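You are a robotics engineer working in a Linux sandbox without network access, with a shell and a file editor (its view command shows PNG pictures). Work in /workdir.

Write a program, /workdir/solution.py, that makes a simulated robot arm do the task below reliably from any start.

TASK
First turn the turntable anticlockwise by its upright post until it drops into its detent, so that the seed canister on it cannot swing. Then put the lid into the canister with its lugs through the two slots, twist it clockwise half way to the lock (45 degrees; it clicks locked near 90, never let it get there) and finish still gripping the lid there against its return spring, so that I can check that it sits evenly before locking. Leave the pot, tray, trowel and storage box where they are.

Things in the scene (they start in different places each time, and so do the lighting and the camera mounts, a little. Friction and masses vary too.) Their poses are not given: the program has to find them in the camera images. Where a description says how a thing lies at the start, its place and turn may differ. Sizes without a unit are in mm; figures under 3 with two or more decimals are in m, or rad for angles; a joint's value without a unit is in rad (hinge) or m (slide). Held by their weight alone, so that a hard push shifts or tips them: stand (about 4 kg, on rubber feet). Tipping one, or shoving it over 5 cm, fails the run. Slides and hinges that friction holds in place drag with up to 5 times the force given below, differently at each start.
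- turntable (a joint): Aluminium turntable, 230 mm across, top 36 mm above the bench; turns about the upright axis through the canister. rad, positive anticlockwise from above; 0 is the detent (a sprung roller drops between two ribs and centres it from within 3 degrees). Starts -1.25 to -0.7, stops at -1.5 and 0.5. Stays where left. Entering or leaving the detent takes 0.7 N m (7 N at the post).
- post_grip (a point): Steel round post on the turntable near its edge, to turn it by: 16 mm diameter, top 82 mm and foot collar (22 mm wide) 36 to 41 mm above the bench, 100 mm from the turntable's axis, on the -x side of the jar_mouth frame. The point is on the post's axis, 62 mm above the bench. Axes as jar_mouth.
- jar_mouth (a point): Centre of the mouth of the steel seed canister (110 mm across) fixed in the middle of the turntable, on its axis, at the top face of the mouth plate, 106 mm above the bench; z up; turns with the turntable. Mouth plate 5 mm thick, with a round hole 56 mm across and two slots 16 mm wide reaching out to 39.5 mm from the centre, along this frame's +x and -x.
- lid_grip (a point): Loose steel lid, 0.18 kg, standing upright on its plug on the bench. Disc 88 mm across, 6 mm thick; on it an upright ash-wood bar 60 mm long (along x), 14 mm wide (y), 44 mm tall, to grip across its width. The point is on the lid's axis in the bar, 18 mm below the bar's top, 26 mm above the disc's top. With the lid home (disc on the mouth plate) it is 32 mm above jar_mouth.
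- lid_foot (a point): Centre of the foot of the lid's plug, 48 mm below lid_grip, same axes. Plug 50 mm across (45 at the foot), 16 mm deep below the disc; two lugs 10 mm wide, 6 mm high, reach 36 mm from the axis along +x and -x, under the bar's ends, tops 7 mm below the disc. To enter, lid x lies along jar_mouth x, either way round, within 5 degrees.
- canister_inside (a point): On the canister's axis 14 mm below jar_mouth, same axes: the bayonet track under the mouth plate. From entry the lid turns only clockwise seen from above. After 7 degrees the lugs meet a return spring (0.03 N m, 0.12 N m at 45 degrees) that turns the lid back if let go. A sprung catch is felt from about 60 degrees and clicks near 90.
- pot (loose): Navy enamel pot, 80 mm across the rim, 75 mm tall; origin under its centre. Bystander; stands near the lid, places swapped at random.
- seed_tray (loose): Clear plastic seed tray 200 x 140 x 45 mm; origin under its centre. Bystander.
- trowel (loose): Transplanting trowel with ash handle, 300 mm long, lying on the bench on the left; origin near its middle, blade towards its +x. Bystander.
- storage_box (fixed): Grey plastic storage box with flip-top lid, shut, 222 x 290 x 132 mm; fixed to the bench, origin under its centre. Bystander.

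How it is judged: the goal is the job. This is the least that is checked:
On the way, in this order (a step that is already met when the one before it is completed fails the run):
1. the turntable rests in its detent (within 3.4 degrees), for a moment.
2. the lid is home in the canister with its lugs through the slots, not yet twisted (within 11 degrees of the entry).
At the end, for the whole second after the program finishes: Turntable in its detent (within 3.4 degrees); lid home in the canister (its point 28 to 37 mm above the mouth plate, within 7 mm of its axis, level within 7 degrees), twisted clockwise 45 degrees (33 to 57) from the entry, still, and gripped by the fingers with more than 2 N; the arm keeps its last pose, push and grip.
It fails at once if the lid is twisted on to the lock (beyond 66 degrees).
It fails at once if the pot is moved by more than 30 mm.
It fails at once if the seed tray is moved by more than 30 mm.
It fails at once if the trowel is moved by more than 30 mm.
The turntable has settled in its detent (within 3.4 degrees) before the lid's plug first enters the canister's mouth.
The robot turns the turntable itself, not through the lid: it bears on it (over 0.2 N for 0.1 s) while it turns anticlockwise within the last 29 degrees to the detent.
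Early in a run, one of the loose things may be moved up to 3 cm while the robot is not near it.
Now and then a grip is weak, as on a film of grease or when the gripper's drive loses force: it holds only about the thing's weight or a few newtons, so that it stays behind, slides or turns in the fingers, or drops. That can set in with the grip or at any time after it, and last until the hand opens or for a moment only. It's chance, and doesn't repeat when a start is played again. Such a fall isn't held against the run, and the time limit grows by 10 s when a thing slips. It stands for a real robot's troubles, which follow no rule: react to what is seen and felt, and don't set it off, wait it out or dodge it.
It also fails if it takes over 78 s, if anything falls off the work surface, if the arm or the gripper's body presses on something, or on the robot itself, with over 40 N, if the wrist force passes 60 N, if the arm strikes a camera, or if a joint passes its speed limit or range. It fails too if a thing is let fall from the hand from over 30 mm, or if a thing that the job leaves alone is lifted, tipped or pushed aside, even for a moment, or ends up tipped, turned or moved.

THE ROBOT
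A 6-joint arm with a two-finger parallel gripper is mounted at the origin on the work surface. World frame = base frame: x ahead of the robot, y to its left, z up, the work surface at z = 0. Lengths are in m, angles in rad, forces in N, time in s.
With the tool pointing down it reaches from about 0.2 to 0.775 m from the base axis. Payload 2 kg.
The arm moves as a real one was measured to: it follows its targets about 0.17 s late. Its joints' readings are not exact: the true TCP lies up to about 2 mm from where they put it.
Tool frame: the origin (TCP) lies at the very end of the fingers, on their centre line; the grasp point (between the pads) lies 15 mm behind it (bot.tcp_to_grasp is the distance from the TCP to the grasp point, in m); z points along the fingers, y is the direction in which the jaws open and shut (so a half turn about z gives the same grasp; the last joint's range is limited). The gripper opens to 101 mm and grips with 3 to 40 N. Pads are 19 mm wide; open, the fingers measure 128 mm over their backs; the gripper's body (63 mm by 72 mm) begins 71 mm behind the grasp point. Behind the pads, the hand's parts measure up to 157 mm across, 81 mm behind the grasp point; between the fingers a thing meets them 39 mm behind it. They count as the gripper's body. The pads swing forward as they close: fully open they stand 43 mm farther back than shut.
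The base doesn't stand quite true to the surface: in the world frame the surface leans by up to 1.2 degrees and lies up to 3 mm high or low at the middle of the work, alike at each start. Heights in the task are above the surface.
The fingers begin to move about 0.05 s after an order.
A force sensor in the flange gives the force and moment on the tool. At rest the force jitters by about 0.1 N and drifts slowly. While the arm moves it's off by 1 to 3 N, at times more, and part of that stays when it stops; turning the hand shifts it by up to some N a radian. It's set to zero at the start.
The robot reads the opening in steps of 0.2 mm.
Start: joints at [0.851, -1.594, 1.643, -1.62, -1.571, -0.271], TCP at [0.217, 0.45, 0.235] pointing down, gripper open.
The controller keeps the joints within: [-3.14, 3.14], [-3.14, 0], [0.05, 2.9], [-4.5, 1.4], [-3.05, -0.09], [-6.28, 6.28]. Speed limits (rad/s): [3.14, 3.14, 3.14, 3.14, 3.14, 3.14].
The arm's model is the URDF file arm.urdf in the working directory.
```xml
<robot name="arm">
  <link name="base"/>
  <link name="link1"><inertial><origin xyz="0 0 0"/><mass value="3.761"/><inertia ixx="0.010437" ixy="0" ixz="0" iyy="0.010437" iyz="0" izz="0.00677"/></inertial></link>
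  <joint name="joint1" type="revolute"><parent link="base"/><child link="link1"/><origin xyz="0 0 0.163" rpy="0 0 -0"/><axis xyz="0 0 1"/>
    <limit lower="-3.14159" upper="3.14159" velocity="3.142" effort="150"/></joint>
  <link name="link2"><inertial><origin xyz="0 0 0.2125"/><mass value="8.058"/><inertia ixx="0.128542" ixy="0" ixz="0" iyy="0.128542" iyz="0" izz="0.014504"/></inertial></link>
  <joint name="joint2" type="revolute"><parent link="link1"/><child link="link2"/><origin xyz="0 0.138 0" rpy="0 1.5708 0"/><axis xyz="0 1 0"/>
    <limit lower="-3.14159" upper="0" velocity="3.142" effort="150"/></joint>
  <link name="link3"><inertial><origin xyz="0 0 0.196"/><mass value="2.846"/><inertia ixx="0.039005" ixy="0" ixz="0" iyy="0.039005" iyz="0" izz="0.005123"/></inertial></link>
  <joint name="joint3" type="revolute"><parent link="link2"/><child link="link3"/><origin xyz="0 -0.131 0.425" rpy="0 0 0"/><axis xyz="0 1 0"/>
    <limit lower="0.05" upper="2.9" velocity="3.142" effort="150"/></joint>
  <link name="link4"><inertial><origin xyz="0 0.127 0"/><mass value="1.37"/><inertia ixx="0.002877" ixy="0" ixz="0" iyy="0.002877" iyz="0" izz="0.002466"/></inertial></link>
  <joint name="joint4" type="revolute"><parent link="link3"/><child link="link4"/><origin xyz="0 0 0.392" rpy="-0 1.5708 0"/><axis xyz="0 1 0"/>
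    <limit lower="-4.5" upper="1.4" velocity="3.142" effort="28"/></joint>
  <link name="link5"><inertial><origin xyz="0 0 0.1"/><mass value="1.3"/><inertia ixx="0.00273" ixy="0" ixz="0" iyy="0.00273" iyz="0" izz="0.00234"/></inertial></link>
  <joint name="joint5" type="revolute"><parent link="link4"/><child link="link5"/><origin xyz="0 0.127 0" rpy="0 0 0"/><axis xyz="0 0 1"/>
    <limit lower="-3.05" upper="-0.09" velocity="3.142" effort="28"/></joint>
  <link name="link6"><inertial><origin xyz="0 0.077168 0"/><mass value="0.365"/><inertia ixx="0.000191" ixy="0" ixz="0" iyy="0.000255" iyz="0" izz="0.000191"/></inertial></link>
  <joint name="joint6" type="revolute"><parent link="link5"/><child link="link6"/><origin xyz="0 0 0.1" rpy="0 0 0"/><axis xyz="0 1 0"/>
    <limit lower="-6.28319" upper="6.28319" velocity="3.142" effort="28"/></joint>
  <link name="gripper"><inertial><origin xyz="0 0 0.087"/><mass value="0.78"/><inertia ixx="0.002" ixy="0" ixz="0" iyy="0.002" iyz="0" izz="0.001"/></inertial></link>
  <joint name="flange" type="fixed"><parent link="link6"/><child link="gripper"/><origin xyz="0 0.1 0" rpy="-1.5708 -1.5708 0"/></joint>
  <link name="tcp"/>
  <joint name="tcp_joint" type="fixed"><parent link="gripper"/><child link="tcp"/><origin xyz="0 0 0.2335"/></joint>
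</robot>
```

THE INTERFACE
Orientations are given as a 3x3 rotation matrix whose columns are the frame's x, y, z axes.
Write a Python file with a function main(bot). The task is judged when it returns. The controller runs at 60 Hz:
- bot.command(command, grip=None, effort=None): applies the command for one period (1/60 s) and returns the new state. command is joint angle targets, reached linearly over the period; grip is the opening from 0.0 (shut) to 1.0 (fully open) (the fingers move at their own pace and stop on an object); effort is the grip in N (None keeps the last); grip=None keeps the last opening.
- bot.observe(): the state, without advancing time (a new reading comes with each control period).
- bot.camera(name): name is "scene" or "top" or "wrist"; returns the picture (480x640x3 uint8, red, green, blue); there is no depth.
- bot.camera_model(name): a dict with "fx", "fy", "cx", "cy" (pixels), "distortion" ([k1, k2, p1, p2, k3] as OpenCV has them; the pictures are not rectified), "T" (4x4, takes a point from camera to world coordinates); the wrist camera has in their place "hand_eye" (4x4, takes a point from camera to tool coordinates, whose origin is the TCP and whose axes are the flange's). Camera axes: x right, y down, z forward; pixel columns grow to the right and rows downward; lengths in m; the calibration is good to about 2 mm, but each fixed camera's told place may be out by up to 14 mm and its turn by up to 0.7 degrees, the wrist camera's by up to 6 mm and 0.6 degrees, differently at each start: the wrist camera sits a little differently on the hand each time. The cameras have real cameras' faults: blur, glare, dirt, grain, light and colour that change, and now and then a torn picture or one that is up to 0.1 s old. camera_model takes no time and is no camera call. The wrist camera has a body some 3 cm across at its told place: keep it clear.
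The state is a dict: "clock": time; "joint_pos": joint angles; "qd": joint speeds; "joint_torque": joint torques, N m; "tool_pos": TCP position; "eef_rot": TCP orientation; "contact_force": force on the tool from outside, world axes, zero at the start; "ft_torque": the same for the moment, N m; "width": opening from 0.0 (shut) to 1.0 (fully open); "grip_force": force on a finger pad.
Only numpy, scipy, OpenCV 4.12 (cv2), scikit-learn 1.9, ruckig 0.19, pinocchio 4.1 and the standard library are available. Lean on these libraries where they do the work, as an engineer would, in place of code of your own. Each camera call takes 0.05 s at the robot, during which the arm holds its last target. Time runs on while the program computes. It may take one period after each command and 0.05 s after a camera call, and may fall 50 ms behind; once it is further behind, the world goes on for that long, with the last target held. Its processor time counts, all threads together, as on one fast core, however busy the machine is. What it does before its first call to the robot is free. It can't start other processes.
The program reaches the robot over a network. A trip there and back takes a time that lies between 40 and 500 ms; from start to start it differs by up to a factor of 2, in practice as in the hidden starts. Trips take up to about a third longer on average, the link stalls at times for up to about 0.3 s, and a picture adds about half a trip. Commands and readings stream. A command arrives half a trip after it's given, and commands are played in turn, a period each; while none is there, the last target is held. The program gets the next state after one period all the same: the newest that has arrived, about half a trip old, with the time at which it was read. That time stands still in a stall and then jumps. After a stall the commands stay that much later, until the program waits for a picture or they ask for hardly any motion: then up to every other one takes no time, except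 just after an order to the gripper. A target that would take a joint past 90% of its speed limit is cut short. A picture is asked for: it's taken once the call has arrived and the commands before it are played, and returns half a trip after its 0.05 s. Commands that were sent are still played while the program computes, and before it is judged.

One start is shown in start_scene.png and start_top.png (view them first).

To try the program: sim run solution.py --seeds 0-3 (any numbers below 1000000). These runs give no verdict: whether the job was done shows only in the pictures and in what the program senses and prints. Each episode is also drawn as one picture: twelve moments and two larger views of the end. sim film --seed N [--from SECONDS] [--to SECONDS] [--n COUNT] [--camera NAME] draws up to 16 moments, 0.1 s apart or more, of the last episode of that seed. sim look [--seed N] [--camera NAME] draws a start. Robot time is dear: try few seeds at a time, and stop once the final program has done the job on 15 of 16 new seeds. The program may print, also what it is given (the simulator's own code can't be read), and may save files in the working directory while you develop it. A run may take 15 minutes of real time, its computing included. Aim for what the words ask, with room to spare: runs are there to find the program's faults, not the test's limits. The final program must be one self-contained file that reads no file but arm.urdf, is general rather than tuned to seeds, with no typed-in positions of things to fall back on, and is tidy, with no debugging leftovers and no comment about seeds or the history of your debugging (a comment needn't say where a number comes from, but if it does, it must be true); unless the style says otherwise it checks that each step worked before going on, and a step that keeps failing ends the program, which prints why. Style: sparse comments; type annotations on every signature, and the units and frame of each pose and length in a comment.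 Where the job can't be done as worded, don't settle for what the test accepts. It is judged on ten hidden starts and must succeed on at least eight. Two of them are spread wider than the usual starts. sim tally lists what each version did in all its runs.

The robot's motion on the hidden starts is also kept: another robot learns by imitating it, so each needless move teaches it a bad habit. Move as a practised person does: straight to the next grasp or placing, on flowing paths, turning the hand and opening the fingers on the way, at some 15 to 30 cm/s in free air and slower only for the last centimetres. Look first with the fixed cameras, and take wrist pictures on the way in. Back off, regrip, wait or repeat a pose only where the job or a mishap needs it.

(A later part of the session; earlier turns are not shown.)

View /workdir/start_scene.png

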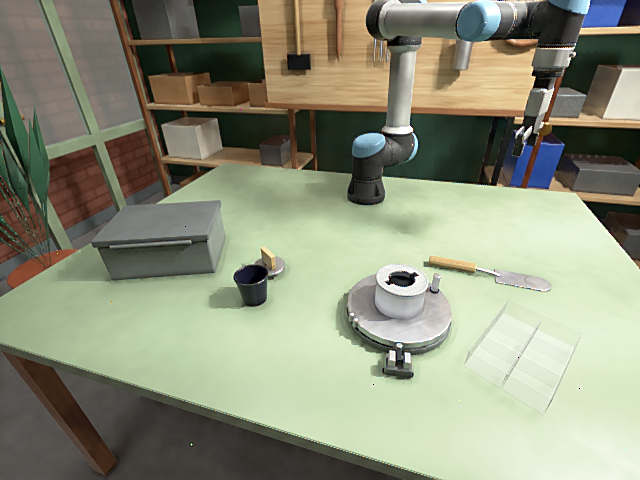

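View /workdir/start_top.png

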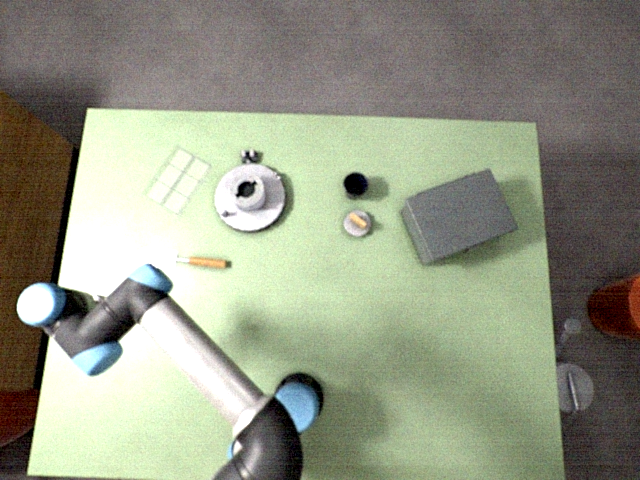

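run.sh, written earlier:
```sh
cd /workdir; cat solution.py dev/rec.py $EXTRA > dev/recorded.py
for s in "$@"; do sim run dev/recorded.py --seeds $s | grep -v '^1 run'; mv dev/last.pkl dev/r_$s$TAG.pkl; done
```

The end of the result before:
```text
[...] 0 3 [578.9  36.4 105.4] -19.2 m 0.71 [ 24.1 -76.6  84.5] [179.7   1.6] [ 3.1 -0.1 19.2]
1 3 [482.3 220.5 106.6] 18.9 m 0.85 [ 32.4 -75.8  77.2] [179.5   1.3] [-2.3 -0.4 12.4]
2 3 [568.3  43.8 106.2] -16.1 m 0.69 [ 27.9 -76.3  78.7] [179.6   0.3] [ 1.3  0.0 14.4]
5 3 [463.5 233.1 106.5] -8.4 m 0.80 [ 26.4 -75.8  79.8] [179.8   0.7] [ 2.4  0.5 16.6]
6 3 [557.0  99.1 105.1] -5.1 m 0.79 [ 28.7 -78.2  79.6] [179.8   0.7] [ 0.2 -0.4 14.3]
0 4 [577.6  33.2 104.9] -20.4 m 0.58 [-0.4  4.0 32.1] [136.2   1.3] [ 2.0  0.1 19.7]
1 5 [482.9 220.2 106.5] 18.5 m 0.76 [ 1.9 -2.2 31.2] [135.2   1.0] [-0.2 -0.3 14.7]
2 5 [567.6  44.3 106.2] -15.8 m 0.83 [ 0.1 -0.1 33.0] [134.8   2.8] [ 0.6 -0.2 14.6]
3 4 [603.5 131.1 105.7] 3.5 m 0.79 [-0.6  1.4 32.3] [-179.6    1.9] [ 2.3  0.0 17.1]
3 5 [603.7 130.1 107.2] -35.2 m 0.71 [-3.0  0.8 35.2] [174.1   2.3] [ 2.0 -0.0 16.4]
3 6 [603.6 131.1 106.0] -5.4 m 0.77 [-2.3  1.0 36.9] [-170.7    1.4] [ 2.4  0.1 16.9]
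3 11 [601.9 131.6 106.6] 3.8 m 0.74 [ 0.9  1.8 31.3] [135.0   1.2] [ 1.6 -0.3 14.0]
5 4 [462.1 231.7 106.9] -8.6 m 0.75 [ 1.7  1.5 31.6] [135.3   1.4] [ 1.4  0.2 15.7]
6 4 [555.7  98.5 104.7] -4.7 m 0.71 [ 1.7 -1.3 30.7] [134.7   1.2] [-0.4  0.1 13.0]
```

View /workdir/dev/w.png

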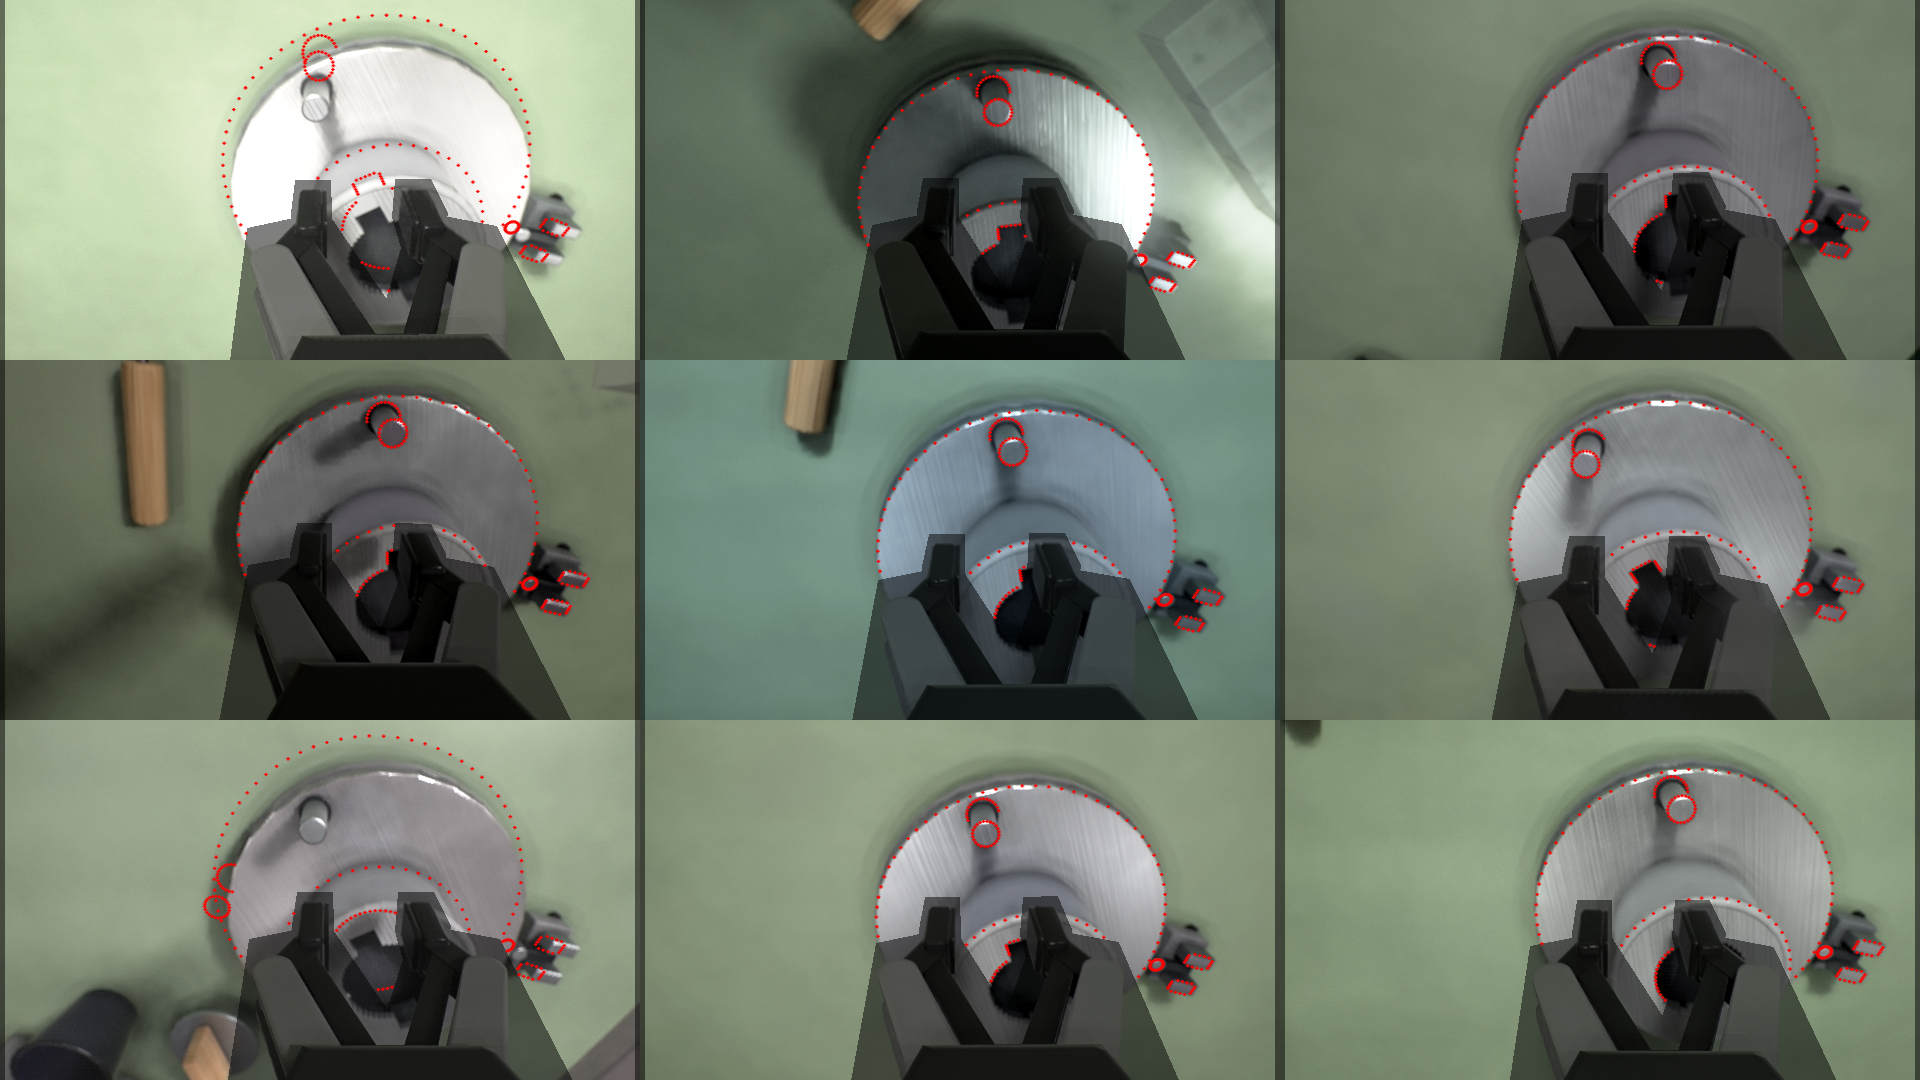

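```bash
cd /workdir; PYTHONPATH=dev python3 - <<'E'
from ed import Ed
e=Ed()
e.cut("    return (ring_score(view, grid, TABLE_RADIUS","\n\n\ndef woodness",'''    return (0.6 * ring_score(view, grid, TABLE_RADIUS, TABLE_HEIGHT)
            + 0.25 * ring_score(view, grid, CANISTER_RADIUS, MOUTH_HEIGHT)
            + 0.15 * ring_score(view, grid, HOLE_RADIUS, MOUTH_HEIGHT))''')
e.cut("    guess = upright(peak(grid, score) + MOUTH","def fit_detent",'''    fits = []
    for _ in range(3):
        axis = peak(grid, score)
        centred, _ = fit_edges(view, upright(axis + MOUTH_HEIGHT * UP, yaw), ROUND_EDGES, spread[:5] + (0,))
        frames = np.array([centred @ upright((0, 0, 0), a) for a in np.arange(-1.2, 1.2, 0.008)])
        best = np.argmax(np.abs(contrast(view, frames, HEADING_EDGES, 2)).sum((1, 2)))
        fits.append(fit_edges(view, frames[best], JAR_EDGES, spread))
        if fits[-1][1] > GOOD_MATCH + 0.1:
            break
        score[np.linalg.norm(grid - axis, axis=-1) < 0.008] = 0
    return max(fits, key=lambda fit: fit[1])


''')
e.cut("    shifts = lattice(np.arange(-0.012","\n\n\ndef blend",'''    def fit(along: Sequence[float], play: float, pitch: float) -> tuple[Array, float]:
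        shifts = lattice(along, (0,), np.arange(-0.03, 0.02, 0.0015))
        guess = best_shift(view, expected, HELD_LID_EDGES, shifts)
        return fit_edges(view, guess, HELD_LID_EDGES, (play, 0.001, 0.005, 0.003, pitch, 0.003))

    # A shift along the line of sight hardly shows, so a lid is taken to hang true unless it clearly doesn't.
    true, askew = fit((0,), 0.0004, 0.01), fit(np.arange(-0.012, 0.0121, 0.002), 0.005, 0.1)
    return true if true[1] > askew[1] - 0.15 else askew''')
e.rep("GOOD_MATCH = 0.5","GOOD_MATCH = 0.52")
e.rep("TRAVEL_HEIGHT, CARRY_HEIGHT, SURVEY_HEIGHT, SEARCH_HEIGHT = 0.15, 0.17, 0.19, 0.24","CLOSE_HEIGHT, TRAVEL_HEIGHT, CARRY_HEIGHT, SEARCH_HEIGHT = 0.125, 0.15, 0.17, 0.22")
e.rep("15.0, 18.0, 30.0","15.0, 12.0, 30.0")
e.cut("SEAT_PUSH =","TWIST, DETENT","TOUCH_PUSH, JAM_PUSH = 2.5, 10.0  # N up on the hand, the lid's lost weight included\n")
e.rep('''        self.arm.move((raised(goal, 0.078), FAST), (raised(goal, 0.015), NEAR), (goal, 2 * SLOW))''',
'''        """Come down on a grasp, lined up by the time the fingertips pass the top of the thing."""
        self.arm.move((raised(goal, 0.066), NEAR), (raised(goal, 0.015), NEAR), (goal, 2 * SLOW))''')
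e.rep("0.27, 0.15, 0.05, 0.02","0.27, 0.16, 0.05, 0.02")
e.rep("max(start[2], TRAVEL_HEIGHT), start[3])","max(start[2], min(goal[2], TRAVEL_HEIGHT)), start[3])")
e.cut("    def measure_table","            view = self.cameras.without_hand",'''    def measure_table(self) -> None:
        """Find the turntable and its detent, from so near that nobody moves the stand afterwards."""
        yaw = nearest(self.detent + 1.88, self.arm.target[3])
        for height, ahead, left in ((CLOSE_HEIGHT, 0.05, 0.028), (CLOSE_HEIGHT, 0.01, 0.005),
                                    (CARRY_HEIGHT, -0.03, 0.01)):
            self.travel(hand_at(self.jar[:3, 3], height, yaw, ahead, left))
''')
e.rep("self.detent + expected","self.detent - 0.6")
e.rep("strength > 0.2:","strength > 0.28:")
e.rep("        stop = start - self.table_angle()\n        arm.grip(APPROACH_OPENING, POST_EFFORT)\n","        stop = start - self.table_angle() - 0.01  # the roller pulls it the rest of the way\n")
e.cut("    def turn_table","    def find_lid",'''    def in_detent(self) -> bool:
        return abs(self.table_angle()) < DETENT_TOLERANCE

    def turn_table(self) -> None:
        self.arm.grip(APPROACH_OPENING, POST_EFFORT)
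        for _ in range(TRIES + 1):
            self.measure_table()
            print(f"The turntable stands at {np.degrees(self.table_angle()):+.1f} degrees.")
            if self.in_detent() or self.swing_post():
                self.jar = upright(self.jar[:3, 3], self.detent)
                return
        raise StepFailed("the turntable does not drop into its detent")

''')
e.rep("(TRAVEL_HEIGHT, SURVEY_HEIGHT, SEARCH_HEIGHT)","(TRAVEL_HEIGHT, SEARCH_HEIGHT, CARRY_HEIGHT)")
e.cut("    def lid_and_jar(","\n\n# ----",'''    def lid_and_jar(self, jar: Array) -> tuple[Array, float, Array, float]:
        """Poses of lid_grip in the fingers and of jar_mouth from one picture, each with its match."""
        view = self.wrist()
        if self.arm.opening() < EMPTY_OPENING:
            raise Mishap("the lid slipped from the fingers")
        centred = self.tool(view) @ pose((0, 0, -self.bot.tcp_to_grasp)) @ POINT_DOWN
        lid, lid_match = fit_held_lid(view, centred)
        disc = arc(DISC_RADIUS + 0.004, (0, 0, -DISC_DEPTH - 0.002), 24)[0]
        view.hide(place(lid, np.vstack([disc, BAR_TOP[0]])))
        return lid, lid_match, *fit_jar(self.without_hand(view), jar[:3, 3], heading(jar))
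''')
e.cut("            view, lid = self.cameras.held_lid()","                foot = place",'''            lid, lid_match, jar, jar_match = self.cameras.lid_and_jar(self.jar)
            if min(lid_match, jar_match) > GOOD_MATCH:
                self.jar = jar
                held = np.linalg.inv(Arm.tool(arm.states[-1]) @ POINT_DOWN) @ lid
''')
e.cut("        _, self.lid = self.cameras.held_lid()","        seat = ",'''        for _ in range(TRIES):
            self.lid, lid_match, jar, jar_match = self.cameras.lid_and_jar(self.jar)
            if min(lid_match, jar_match) > GOOD_MATCH - 0.08:  # steel on steel shows weak edges
                break
        else:
            raise StepFailed("cannot make out how the lid sits")
        self.jar = upright(self.jar[:3, 3], heading(jar))
''')
e.cut("    def insert_lid","    def put_lid_back",'''    def insert_lid(self) -> None:
        def push() -> float:
            return float(arm.recent("contact_force", 6)[2] - hanging)

        arm = self.arm
        for _ in range(TRIES):
            home = self.sight_mouth()
            if not self.in_detent():
                self.put_lid_back()
                self.turn_table()
                raise Mishap("the turntable was out of its detent")
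            hanging = arm.recent("contact_force", 8)[2]
            self.carry((raised(home, 0.036), NEAR), (raised(home, 0.003), SLOW),
                       (raised(home, -0.0012), CREEP), until=lambda: push() > JAM_PUSH)
            for depth in (0.0025, 0.004, None):
                arm.hold(1.5, arm.arrived)
                if push() > TOUCH_PUSH or depth is None:
                    break
                self.carry((raised(home, -depth), CREEP))
            proud = Arm.tool(arm.states[-1])[2, 3] - home[2]
            print(f"The lid is pressed down with {push():.1f} N, {1000 * proud:+.1f} mm from home.")
            if (push() > TOUCH_PUSH and proud < 0.002 and arm.gripping(BAR_WIDTH)):
                return
            if self.lid_is_home():
                if push() < TOUCH_PUSH or not arm.gripping(BAR_WIDTH):
                    self.regrip()
                return
        raise StepFailed("the lid does not go into the canister")

''')
e.rep("if (push() > TOUCH_PUSH and proud < 0.002 and arm.gripping(BAR_WIDTH)):","if push() > TOUCH_PUSH and proud < 0.002 and arm.gripping(BAR_WIDTH):")
e.rep('''    def twist_lid(self, height: float) -> None:
        """Twist the seated lid half way to the lock with the TCP at a height (m), and keep it there."""''','''    def twist_lid(self) -> None:
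        """Twist the seated lid half way to the lock and keep it there."""''')
e.rep('''        entry = nearest(heading(self.jar), arm.target[3], np.pi)
        for _ in range(TRIES):
''','''        for _ in range(TRIES):
            entry = nearest(heading(self.jar), arm.target[3], np.pi)
            height = Arm.tool(arm.states[-1])[2, 3]  # m; aiming where the hand is eases the push
''')
e.rep("if home and abs(twist","if home and self.in_detent() and abs(twist")
e.cut("            arm.swing(turned, (entry, LID_TURN))","        raise StepFailed(\"the lid does not stay",'''            arm.swing(turned, (nearest(heading(self.jar), entry, np.pi), LID_TURN))
            if self.lid_is_home() and self.in_detent():
                self.regrip()
            else:
                self.insert_lid()
''')
e.rep("                self.twist_lid(self.insert_lid())","                self.insert_lid()\n                self.twist_lid()")
e.cut("    def arrived(","    def gripping",'''    def settle(self) -> None:
        """Wait until the readings show where the last target has brought the arm."""
        self.hold(0.2 + self.trip)
        self.hold(1.0, lambda: np.abs(self.recent("qd")).max() < 0.006
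                  and self.states[-1]["clock"] > self.states[-3]["clock"])

''')
e.rep("arm.hold(1.5, arm.arrived)","arm.settle()")
e.rep("        self.effort = POST_EFFORT\n","        self.effort = POST_EFFORT\n        self.trip = 0.2  # s, there and back over the network\n")
e.rep('''        return [View(self.bot.camera(name), model, np.linalg.inv(BENCH) @ model["T"])
                for name, model in models.items()]''','''        start = self.bot.observe()["clock"]
        pictures = [self.bot.camera(name) for name in models]
        self.arm.trip = float(np.clip(((self.bot.observe()["clock"] - start) / 2 - 0.05) / 1.2, 0.04, 0.6))
        return [View(picture, model, np.linalg.inv(BENCH) @ model["T"])
                for picture, model in zip(pictures, models.values())]''')
e.save()
E
sed -i 's/l,T,m=c.lid_and_jar(J)/l,m0,T,m=c.lid_and_jar(J)/; s/,h\[:3,3\]\*1e3)/,h[:3,3]*1e3,round(m0,2))/' dev/t2.py; python3 dev/t2.py
```

```text
0L [577.4  36.8 105.6] -65.0 m 0.71 det -19.9 0.70 0.06 122 41
1L [483.2 220.2 107.2] -43.3 m 0.73 det 18.5 0.64 0.06 117 46
3L [603.3 132.1 105.8] -65.3 m 0.78 det 2.9 0.49 0.06 102 53
5L [463.2 234.1 106.8] -79.0 m 0.78 det -8.5 0.53 0.06 102 48
7L [498.3 183.9 105.5] -73.1 m 0.71 det -11.4 0.51 0.05 105 40
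8L [525.6 136.8 106.2] -32.1 m 0.72 det 11.7 0.50 0.06 118 47
9L [654.6  10.2 106.2] -37.7 m 0.75 det 11.6 0.56 0.06 115 42
10L [514.2  35.4 105.4] -69.6 m 0.67 det -14.3 0.49 0.05 107 42
11L [637.1  72.0 105.6] -85.5 m 0.78 det -19.1 0.61 0.07 80 42
0 3 [578.9  36.5 105.4] -19.2 m 0.79 [ 26.2 -76.9  83.4] [179.7   0.3] [ 1.0  0.1 18.1] 0.68
1 3 [482.3 220.5 106.5] 18.9 m 0.85 [ 29.3 -75.9  79.1] [179.5   0.9] [ 0.8 -0.2 14.3] 0.77
2 3 [568.3  43.7 106.3] -16.1 m 0.82 [ 28.8 -76.5  77.6] [179.6   0.3] [ 0.4  0.2 13.3] 0.71
5 3 [463.5 233.2 106.5] -8.4 m 0.80 [ 26.4 -75.8  79.8] [179.8   0.7] [ 2.4  0.5 16.6] 0.82
6 3 [557.0  99.1 105.1] -5.1 m 0.83 [ 28.7 -78.2  79.6] [179.8   0.6] [ 0.2 -0.4 14.2] 0.79
0 4 [577.5  33.3 104.8] -20.3 m 0.72 [ 0.6  3.1 30.9] [136.1   1.0] [ 0.8  0.1 18.4] 0.78
1 5 [482.9 220.2 106.5] 18.5 m 0.76 [ 1.9 -2.2 31.2] [135.2   0.8] [-0.3 -0.3 14.7] 0.78
2 5 [567.6  44.1 106.3] -15.9 m 0.80 [-0.0  0.2 31.9] [134.8   0.7] [ 0.7 -0.2 13.5] 0.78
3 4 [603.5 131.1 105.7] 3.5 m 0.81 [ 0.8  1.0 29.2] [-179.6    1.4] [ 0.9  0.4 14.0] 0.7
3 5 [603.9 130.0 107.2] -34.9 m 0.77 [-2.3  0.6 34.8] [173.8   0.1] [ 1.0  0.0 16.0] 0.74
3 6 [603.6 131.1 106.0] -5.4 m 0.78 [-0.8  0.9 34.3] [-170.7    0.6] [ 0.9  0.4 14.3] 0.71
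3 11 [602.0 131.6 106.6] 3.7 m 0.74 [ 1.4  1.2 31.0] [135.1   0.8] [ 0.7 -0.3 13.8] 0.78
5 4 [462.1 231.7 106.9] -8.6 m 0.74 [ 2.0  1.2 30.9] [135.3   0.7] [ 0.9  0.1 15.0] 0.73
6 4 [555.7  98.5 104.7] -4.7 m 0.71 [ 1.5 -1.2 31.0] [134.7   1.1] [-0.3  0.1 13.3] 0.77
```

```bash
cd /workdir; PYTHONPATH=dev python3 - <<'E'
from ed import Ed
e=Ed()
e.cut("    def settle(","    def gripping",'''    def height(self) -> float:
        """The TCP's height as read, m."""
        return float(self.tool(self.states[-1])[2, 3])

    def still(self) -> bool:
        return bool(np.abs(self.recent("qd")).max() < 0.006)

''')
e.rep("arm.settle()","arm.hold(1.8, settled)")
e.rep('''[2] - hanging)
''','''[2] - hanging)

        def settled() -> bool:
            return arm.still() and (push() > TOUCH_PUSH or arm.height() < arm.target[2] + 0.0003)
''')
e.s=e.s.replace("Arm.tool(arm.states[-1])[2, 3]","arm.height()")
e.rep("        self.trip = 0.2  # s, there and back over the network\n","")
e.cut('        start = self.bot.observe()["clock"]',"\n\n    def calibrate",'''        return [View(self.bot.camera(name), model, np.linalg.inv(BENCH) @ model["T"])
                for name, model in models.items()]''')
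e.save()
E
cat > dev/held.py <<'E'
from off import *
C=[('0',3,19.5),('0',4,19.5),('1',3,15.3),('1',5,15.3),('2',3,14.75),('2',5,14.75),('3',3,16.6),('3',4,16.6),('3',6,16.6),('3',7,16.6),('3',10,14.3),('3',11,14.3),('5',3,15.6),('5',4,15.6),('6',3,15.0),('6',4,15.0)];V=[]
for k,i,z in C:
    b,c=load(k);v=view(b,c,i);V.append((v,c.tool(v)@POINT_DOWN,z))
for r,w,n in((.0434,.0065,6),(.0437,.0065,6),(.0434,.0068,12),(.0437,.0068,12),(.044,.0068,12)):
  E=np.hstack([arc(r,(0,0,-DISC_DEPTH),60,-2.0,2.0),rectangle((0,0,.0175),.0295,w,n),lines([(0.03,-0.006,-0.026),(0.03,0.006,-0.026)],n)])
  for play in(.0004,.001):
    o=[]
    for v,G,z in V:
        g=best_shift(v,G@pose((0.001,0,.015)),E,lattice((0,),(0,),np.arange(-.03,.02,.0015)))
        T,m=fit_edges(v,g,E,(play,.001,.005,.003,.01,.003));h=np.linalg.inv(G)@T;o.append((h[2,3]*1e3-z,m,h[0,3]*1e3))
    o=np.array(o);print(r,w,n,play,o[:,0],'%.2f %.2f m %.2f %.2f x %.1f'%(o[:,0].mean(),o[:,0].std(),o[:,1].mean(),o[:,1].min(),o[:,2].mean()))
E
python3 dev/held.py
```

```text
0.0434 0.0065 6 0.0004 [-0.9 -0.7 -0.4 -0.2 -0.5 -0.4 -1.1  0.0 -0.5 -1.0 -0.1 -0.3 -1.2 -0.2 -0.5 -0.7] -0.54 0.37 m 0.74 0.61 x 1.1
0.0434 0.0065 6 0.001 [-0.5 -0.3 -0.4 -0.7 -0.5 -0.2 -0.6  0.4 -0.2 -0.9  0.1 -0.2  0.7 -0.1 -0.7 -1.7] -0.36 0.53 m 0.75 0.60 x 1.3
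0.0437 0.0065 6 0.0004 [-1.5 -1.5 -1.0 -0.6 -1.1 -0.8 -0.4 -0.5 -0.8 -1.4 -0.5 -0.9 -1.4 -1.2 -1.0 -1.0] -0.97 0.33 m 0.74 0.63 x 0.8
0.0437 0.0065 6 0.001 [-1.2 -1.4 -1.0 -1.3 -1.2 -0.8 -0.4 -0.4 -0.6 -1.0 -0.6 -1.0 -1.1 -1.3 -1.4 -3.1] -1.12 0.60 m 0.73 0.63 x 0.8
0.0434 0.0068 12 0.0004 [-1.3 -0.7 -0.5 -0.2 -0.6 -0.5 -0.9 -0.0 -1.5 -1.3 -0.0 -0.5 -0.1 -0.1 -0.5 -0.9] -0.60 0.46 m 0.73 0.58 x 1.1
0.0434 0.0068 12 0.001 [-0.5 -0.7 -0.5 -0.6 -0.7 -0.9 -0.6  0.3 -0.2 -0.9  0.1 -0.3  1.0 -0.0 -0.7 -1.5] -0.42 0.55 m 0.75 0.69 x 1.3
0.0437 0.0068 12 0.0004 [-1.6 -0.9 -1.1 -0.6 -1.1 -1.0 -1.2 -0.6 -0.8 -1.5 -0.5 -1.2 -0.3 -0.9 -0.9 -1.1] -0.96 0.34 m 0.74 0.66 x 0.9
0.0437 0.0068 12 0.001 [-1.2 -0.9 -1.1 -1.2 -1.4 -1.5 -0.9 -0.3 -0.5 -1.2 -0.5 -1.2  0.0 -0.9 -1.3 -2.1] -1.00 0.50 m 0.73 0.65 x 0.8
0.044 0.0068 12 0.0004 [-2.1 -0.4 -1.4 -1.1 -1.6 -1.6 -1.5 -1.1 -1.4 -1.9 -1.1 -1.8 -1.7 -1.4 -1.1 -1.1] -1.39 0.40 m 0.72 0.62 x 0.6
0.044 0.0068 12 0.001 [-2.0 -0.4 -1.7 -1.7 -2.1 -2.3 -1.5 -1.1 -1.3 -1.7 -1.3 -2.1 -1.6 -1.8 -1.7 -2.3] -1.66 0.48 m 0.74 0.64 x 0.4
```

```bash
cd /workdir; PYTHONPATH=dev python3 - <<'E'
from ed import Ed
e=Ed()
e.rep("self.lid[2, 3] - self.pad_depth, yaw)","self.lid[2, 3] - self.pad_depth, yaw, GRASP_TRIM)")
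e.rep("WORK_AREA = ","GRASP_TRIM = 0.001  # m along tool x by which a lid lies beyond where it is seen\nWORK_AREA = ")
e.rep("-0.0012), CREEP","-0.0014), CREEP");e.rep("(0.0025, 0.004, None)","(0.0027, 0.004, None)")
e.save()
E
bash dev/run.sh 7 3 4 8 9 10 11 | grep -v -E "printed|drawn"
```

```text
seed 7: stopped at 3.90 s: the force at the wrist passed 60 N (3.9 s, 0.19 s of it while the program computed)
  peaks (forces smoothed over 0.04 s; joint_speed as a share of its limit): {'wrist_N': 65.04, 'joint_speed': 0.29}
    [0.6]    hand [-3.  1. -2.] yaw -0.3 tilt [ 0.4 -0.2] m 0.95
    [2.8]    hand [498.6 183.9 105.5] yaw -49.9 tilt [-0.   0.3] m 0.72
    [2.9]    jar [498.6 183.7 105.2] yaw -73.0 tilt [0.1 0.6] m 0.77
    [2.9]    detent -11.4 rough -15.5 c 0.52
    [2.9] The turntable stands at -61.6 degrees.
seed 3: ran (20.69 s, 0.26 s of it while the program computed)
  peaks (forces smoothed over 0.04 s; joint_speed as a share of its limit): {'wrist_N': 14.05, 'joint_speed': 0.3}
    [0.4]    hand [-0.3  1.6 -3.2] yaw -0.1 tilt [ 0.1 -0.6] m 0.93
    [3.1]    hand [603.  132.2 105.8] yaw -37.9 tilt [-0.1  0.3] m 0.76
    [3.1]    jar [603.  132.2 105.9] yaw -65.4 tilt [-0.1  0.5] m 0.78
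    [3.2]    detent 3.0 rough -3.5 c 0.51
    [3.2] The turntable stands at -68.4 degrees.
    [10.2]    lid [ 376.2 -203.2   43.6] yaw -51.3 tilt [0.  0.5] m 0.74
    [14.8]    held [ 0.2  0.1 14.6] yaw -0.0 tilt [ 0.9 -0.1] m 0.73
    [14.8]    held [ 0.4  0.1 14.5] yaw -0.0 tilt [ 2.1 -0.1] m 0.74
    [14.8]    hand [604.4 132.6 105.7] yaw 3.0 tilt [-0.2  0.2] m 0.77
    [14.8]    jar [604.2 132.6 105.9] yaw 3.7 tilt [-0.3  0.3] m 0.81
    [17.1] The lid is pressed down with 14.8 N, -0.2 mm from home.
    [19.2]    held [ 0.2 -0.3 14.2] yaw -0.0 tilt [ 0.9 -0.1] m 0.73
    [19.2]    held [ 0.6 -0.3 14.4] yaw -0.0 tilt [ 2.2 -0.1] m 0.83
    [19.2]    hand [604.3 130.7 106.8] yaw 3.7 tilt [ 0.2 -0. ] m 0.72
    [19.2]    jar [604.5 130.7 107.1] yaw 3.0 tilt [ 0.3 -0. ] m 0.69
    [19.3] Done: holding the lid twisted 44.4 degrees, -0.3 mm from home, with 26 N; turntable at -0.0 degrees.
seed 4: ran (19.98 s, 0.31 s of it while the program computed)
  peaks (forces smoothed over 0.04 s; joint_speed as a share of its limit): {'wrist_N': 17.72, 'joint_speed': 0.32}
    [0.4]    hand [-0.6 -1.5  3.6] yaw -0.3 tilt [ 0.1 -0.4] m 0.89
    [2.8]    hand [519.5 149.7 105.6] yaw -57.9 tilt [-0.1  0.3] m 0.62
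    [2.9]    jar [519.5 149.6 105.5] yaw -69.0 tilt [-0.1  0.5] m 0.72
    [2.9]    detent -17.0 rough -23.5 c 0.49
    [2.9] The turntable stands at -52.0 degrees.
    [9.9]    lid [ 475.2 -246.5   45.4] yaw 4.7 tilt [-0.2  0.2] m 0.84
    [14.2]    held [-0.1 -0.1 14.9] yaw -0.0 tilt [ 1.2 -0.1] m 0.69
    [14.2]    held [-0.6  0.2 14.2] yaw -0.0 tilt [ 2.3 -0. ] m 0.80
    [14.3]    hand [520.6 150.2 106. ] yaw -17.0 tilt [0.  0.1] m 0.79
    [14.3]    jar [520.7 150.2 106. ] yaw -16.6 tilt [0.1 0.1] m 0.81
    [16.4] The lid is pressed down with 16.8 N, -0.1 mm from home.
    [18.4]    held [-0.3 -0.5 15.2] yaw 0.0 tilt [-0. -0.] m 0.81
    [18.4]    held [-0.4 -0.5 14.9] yaw 0.0 tilt [-0.2 -0. ] m 0.80
    [18.5]    hand [519.8 149.7 106.7] yaw -16.6 tilt [-0.2  0.4] m 0.76
    [18.5]    jar [519.6 150.3 107. ] yaw -16.3 tilt [-0.3  0.8] m 0.74
    [18.6] Done: holding the lid twisted 45.2 degrees, +0.4 mm from home, with 26 N; turntable at +0.7 degrees.
seed 8: ran (20.31 s, 0.24 s of it while the program computed)
  peaks (forces smoothed over 0.04 s; joint_speed as a share of its limit): {'wrist_N': 15.42, 'joint_speed': 0.4}
    [0.5]    hand [-3.1  2.5 -1.4] yaw 0.4 tilt [ 0.4 -0.4] m 0.94
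    [3.0]    hand [525.9 136.6 105.9] yaw -29.9 tilt [-0.   0.3] m 0.68
    [3.1]    jar [525.9 136.6 105.9] yaw -32.0 tilt [-0.1  0.5] m 0.73
    [3.1]    detent 11.7 rough 4.5 c 0.59
    [3.1] The turntable stands at -43.7 degrees.
    [9.8]    lid [ 393.3 -272.8   45.6] yaw -11.0 tilt [0.  0.3] m 0.85
    [14.5]    held [ 0.  -0.1 15.3] yaw -0.0 tilt [ 0.9 -0. ] m 0.86
    [14.5]    held [ 0.  -0.1 15.3] yaw -0.0 tilt [ 1.2 -0. ] m 0.82
    [14.5]    hand [525.9 138.6 106.3] yaw 11.7 tilt [-0.1  0. ] m 0.75
    [14.5]    jar [525.9 138.5 106.5] yaw 11.6 tilt [-0.2  0.1] m 0.78
    [16.6] The lid is pressed down with 15.7 N, -0.2 mm from home.
    [18.8]    held [-0.1 -0.3 14.8] yaw -0.0 tilt [ 1.3 -0. ] m 0.84
    [18.8]    held [ 0.1 -0.3 14.9] yaw -0.0 tilt [ 1.8 -0. ] m 0.84
    [18.9]    hand [525.3 136.8 106.1] yaw 11.6 tilt [-0.1  0. ] m 0.59
    [18.9]    jar [525.  137.9 106.6] yaw 11.5 tilt [-0.4  0.4] m 0.81
    [18.9] Done: holding the lid twisted 45.0 degrees, -0.4 mm from home, with 26 N; turntable at -0.2 degrees.
seed 9: ran (19.32 s, 0.24 s of it while the program computed)
  peaks (forces smoothed over 0.04 s; joint_speed as a share of its limit): {'wrist_N': 10.25, 'joint_speed': 0.39}
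    [0.5]    hand [ 1.   2.  -2.4] yaw 0.1 tilt [ 0.5 -0.7] m 0.88
    [3.6]    hand [654.1  10.6 106.1] yaw -30.9 tilt [0.1 0.1] m 0.57
    [3.6]    jar [654.5  10.4 106.2] yaw -37.8 tilt [0.2 0.2] m 0.79
    [3.6]    detent 11.6 rough 3.5 c 0.57
    [3.6] The turntable stands at -49.3 degrees.
    [9.7]    lid [ 583.4 -188.2   47.5] yaw -50.1 tilt [0.  0.2] m 0.76
    [13.6]    held [-0.2  0.3 13.8] yaw 0.0 tilt [ 0.5 -0.1] m 0.68
    [13.6]    held [-0.3  0.2 13.8] yaw 0.0 tilt [ 0.8 -0. ] m 0.68
    [13.6]    hand [655.5  11.2 106.3] yaw 11.6 tilt [-0.3  0. ] m 0.68
    [13.6]    jar [655.4  11.2 106.5] yaw 11.0 tilt [-0.4  0.1] m 0.74
    [15.7] The lid is pressed down with 6.8 N, -0.9 mm from home.
    [17.8]    held [-0.3 -0.  13.6] yaw -0.0 tilt [0.5 0. ] m 0.84
    [17.8]    held [-0.3 -0.  13.5] yaw -0.0 tilt [0.5 0. ] m 0.84
    [17.9]    hand [654.9  11.  106.1] yaw 11.0 tilt [-0.1  0.3] m 0.68
    [17.9]    jar [655.   11.3 106.1] yaw 11.2 tilt [-0.1  0.4] m 0.78
    [18.0] Done: holding the lid twisted 45.2 degrees, -1.0 mm from home, with 30 N; turntable at -0.4 degrees.
seed 10: ran (23.7 s, 0.31 s of it while the program computed)
  peaks (forces smoothed over 0.04 s; joint_speed as a share of its limit): {'wrist_N': 23.08, 'joint_speed': 0.49}
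    [0.4]    hand [-4.1  3.9  2.9] yaw -0.2 tilt [ 0.  -0.6] m 0.95
    [3.1]    hand [514.   35.7 105.4] yaw -53.9 tilt [0.1 0.3] m 0.58
    [3.1]    jar [514.1  35.7 105.1] yaw -69.3 tilt [0.1 0.5] m 0.72
    [3.2]    detent -14.3 rough -19.5 c 0.52
    [3.2] The turntable stands at -55.0 degrees.
    [7.0]    hand [499.9  45.5 105.4] yaw -48.7 tilt [0.  0.3] m 0.60
    [7.0]    jar [499.9  45.7 105. ] yaw -74.9 tilt [0.1 0.5] m 0.74
    [7.1]    detent -14.5 rough -14.3 c 0.56
    [7.1] The turntable stands at -60.4 degrees.
    [13.8]    lid [ 392.5 -298.6   45.4] yaw 30.3 tilt [-0.1  0. ] m 0.82
    [18.0]    held [-0.1  0.1 14.6] yaw -0.0 tilt [ 1.2 -0. ] m 0.70
    [18.0]    held [-0.2  0.  14.6] yaw -0.0 tilt [ 1.8 -0. ] m 0.74
    [18.1]    hand [500.8  45.8 105.2] yaw -14.5 tilt [0.1 0.3] m 0.84
    [18.1]    jar [500.8  45.9 105.1] yaw -13.7 tilt [0.1 0.3] m 0.87
    [20.1] The lid is pressed down with 23.3 N, +0.1 mm from home.
    [22.2]    held [ 0.  -0.3 14.8] yaw 0.0 tilt [1.2 0. ] m 0.88
    [22.2]    held [-1.1  0.2 12.5] yaw 0.0 tilt [ 1.6 -0.2] m 0.73
    [22.2]    hand [499.5  45.2 105.6] yaw -13.7 tilt [0.1 0.4] m 0.60
    [22.2]    jar [499.6  45.7 105.2] yaw -13.3 tilt [0.1 0.8] m 0.71
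    [22.4] Done: holding the lid twisted 45.3 degrees, +0.7 mm from home, with 26 N; turntable at +1.2 degrees.
seed 11: ran (20.23 s, 0.26 s of it while the program computed)
  peaks (forces smoothed over 0.04 s; joint_speed as a share of its limit): {'wrist_N': 19.34, 'joint_speed': 0.42}
    [0.4]    hand [-0.1  4.8  2.5] yaw 0.2 tilt [ 0.7 -0.4] m 0.89
    [3.3]    hand [636.8  72.  105.8] yaw -60.9 tilt [0.1 0.3] m 0.70
    [3.3]    jar [636.9  72.  105.7] yaw -85.5 tilt [0.1 0.5] m 0.79
    [3.4]    detent -18.9 rough -26.5 c 0.62
    [3.4] The turntable stands at -66.6 degrees.
    [10.3]    lid [ 517.5 -218.5   46.4] yaw 26.2 tilt [0.  0.1] m 0.82
    [14.3]    held [-0.1 -0.1 14.8] yaw 0.0 tilt [ 1. -0.] m 0.79
    [14.3]    held [-0.1 -0.2 14.8] yaw 0.0 tilt [ 1.5 -0. ] m 0.79
    [14.3]    hand [638.2  72.3 105.7] yaw -18.9 tilt [0.1 0.1] m 0.77
    [14.3]    jar [638.3  72.3 105.7] yaw -19.0 tilt [0.1 0.2] m 0.80
    [16.5] The lid is pressed down with 18.4 N, +0.3 mm from home.
    [18.7]    held [-0.6 -0.  13.6] yaw 0.0 tilt [ 1.  -0.1] m 0.86
    [18.7]    held [-0.8 -0.  13.3] yaw 0.0 tilt [ 1.2 -0.1] m 0.89
    [18.8]    hand [636.7  71.8 105.5] yaw -19.0 tilt [-0.1  0.4] m 0.70
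    [18.8]    jar [636.8  72.  105.1] yaw -18.9 tilt [-0.2  0.6] m 0.72
    [18.9] Done: holding the lid twisted 45.1 degrees, -0.4 mm from home, with 26 N; turntable at +0.0 degrees.
mv: cannot stat 'dev/last.pkl': No such file or directory
```

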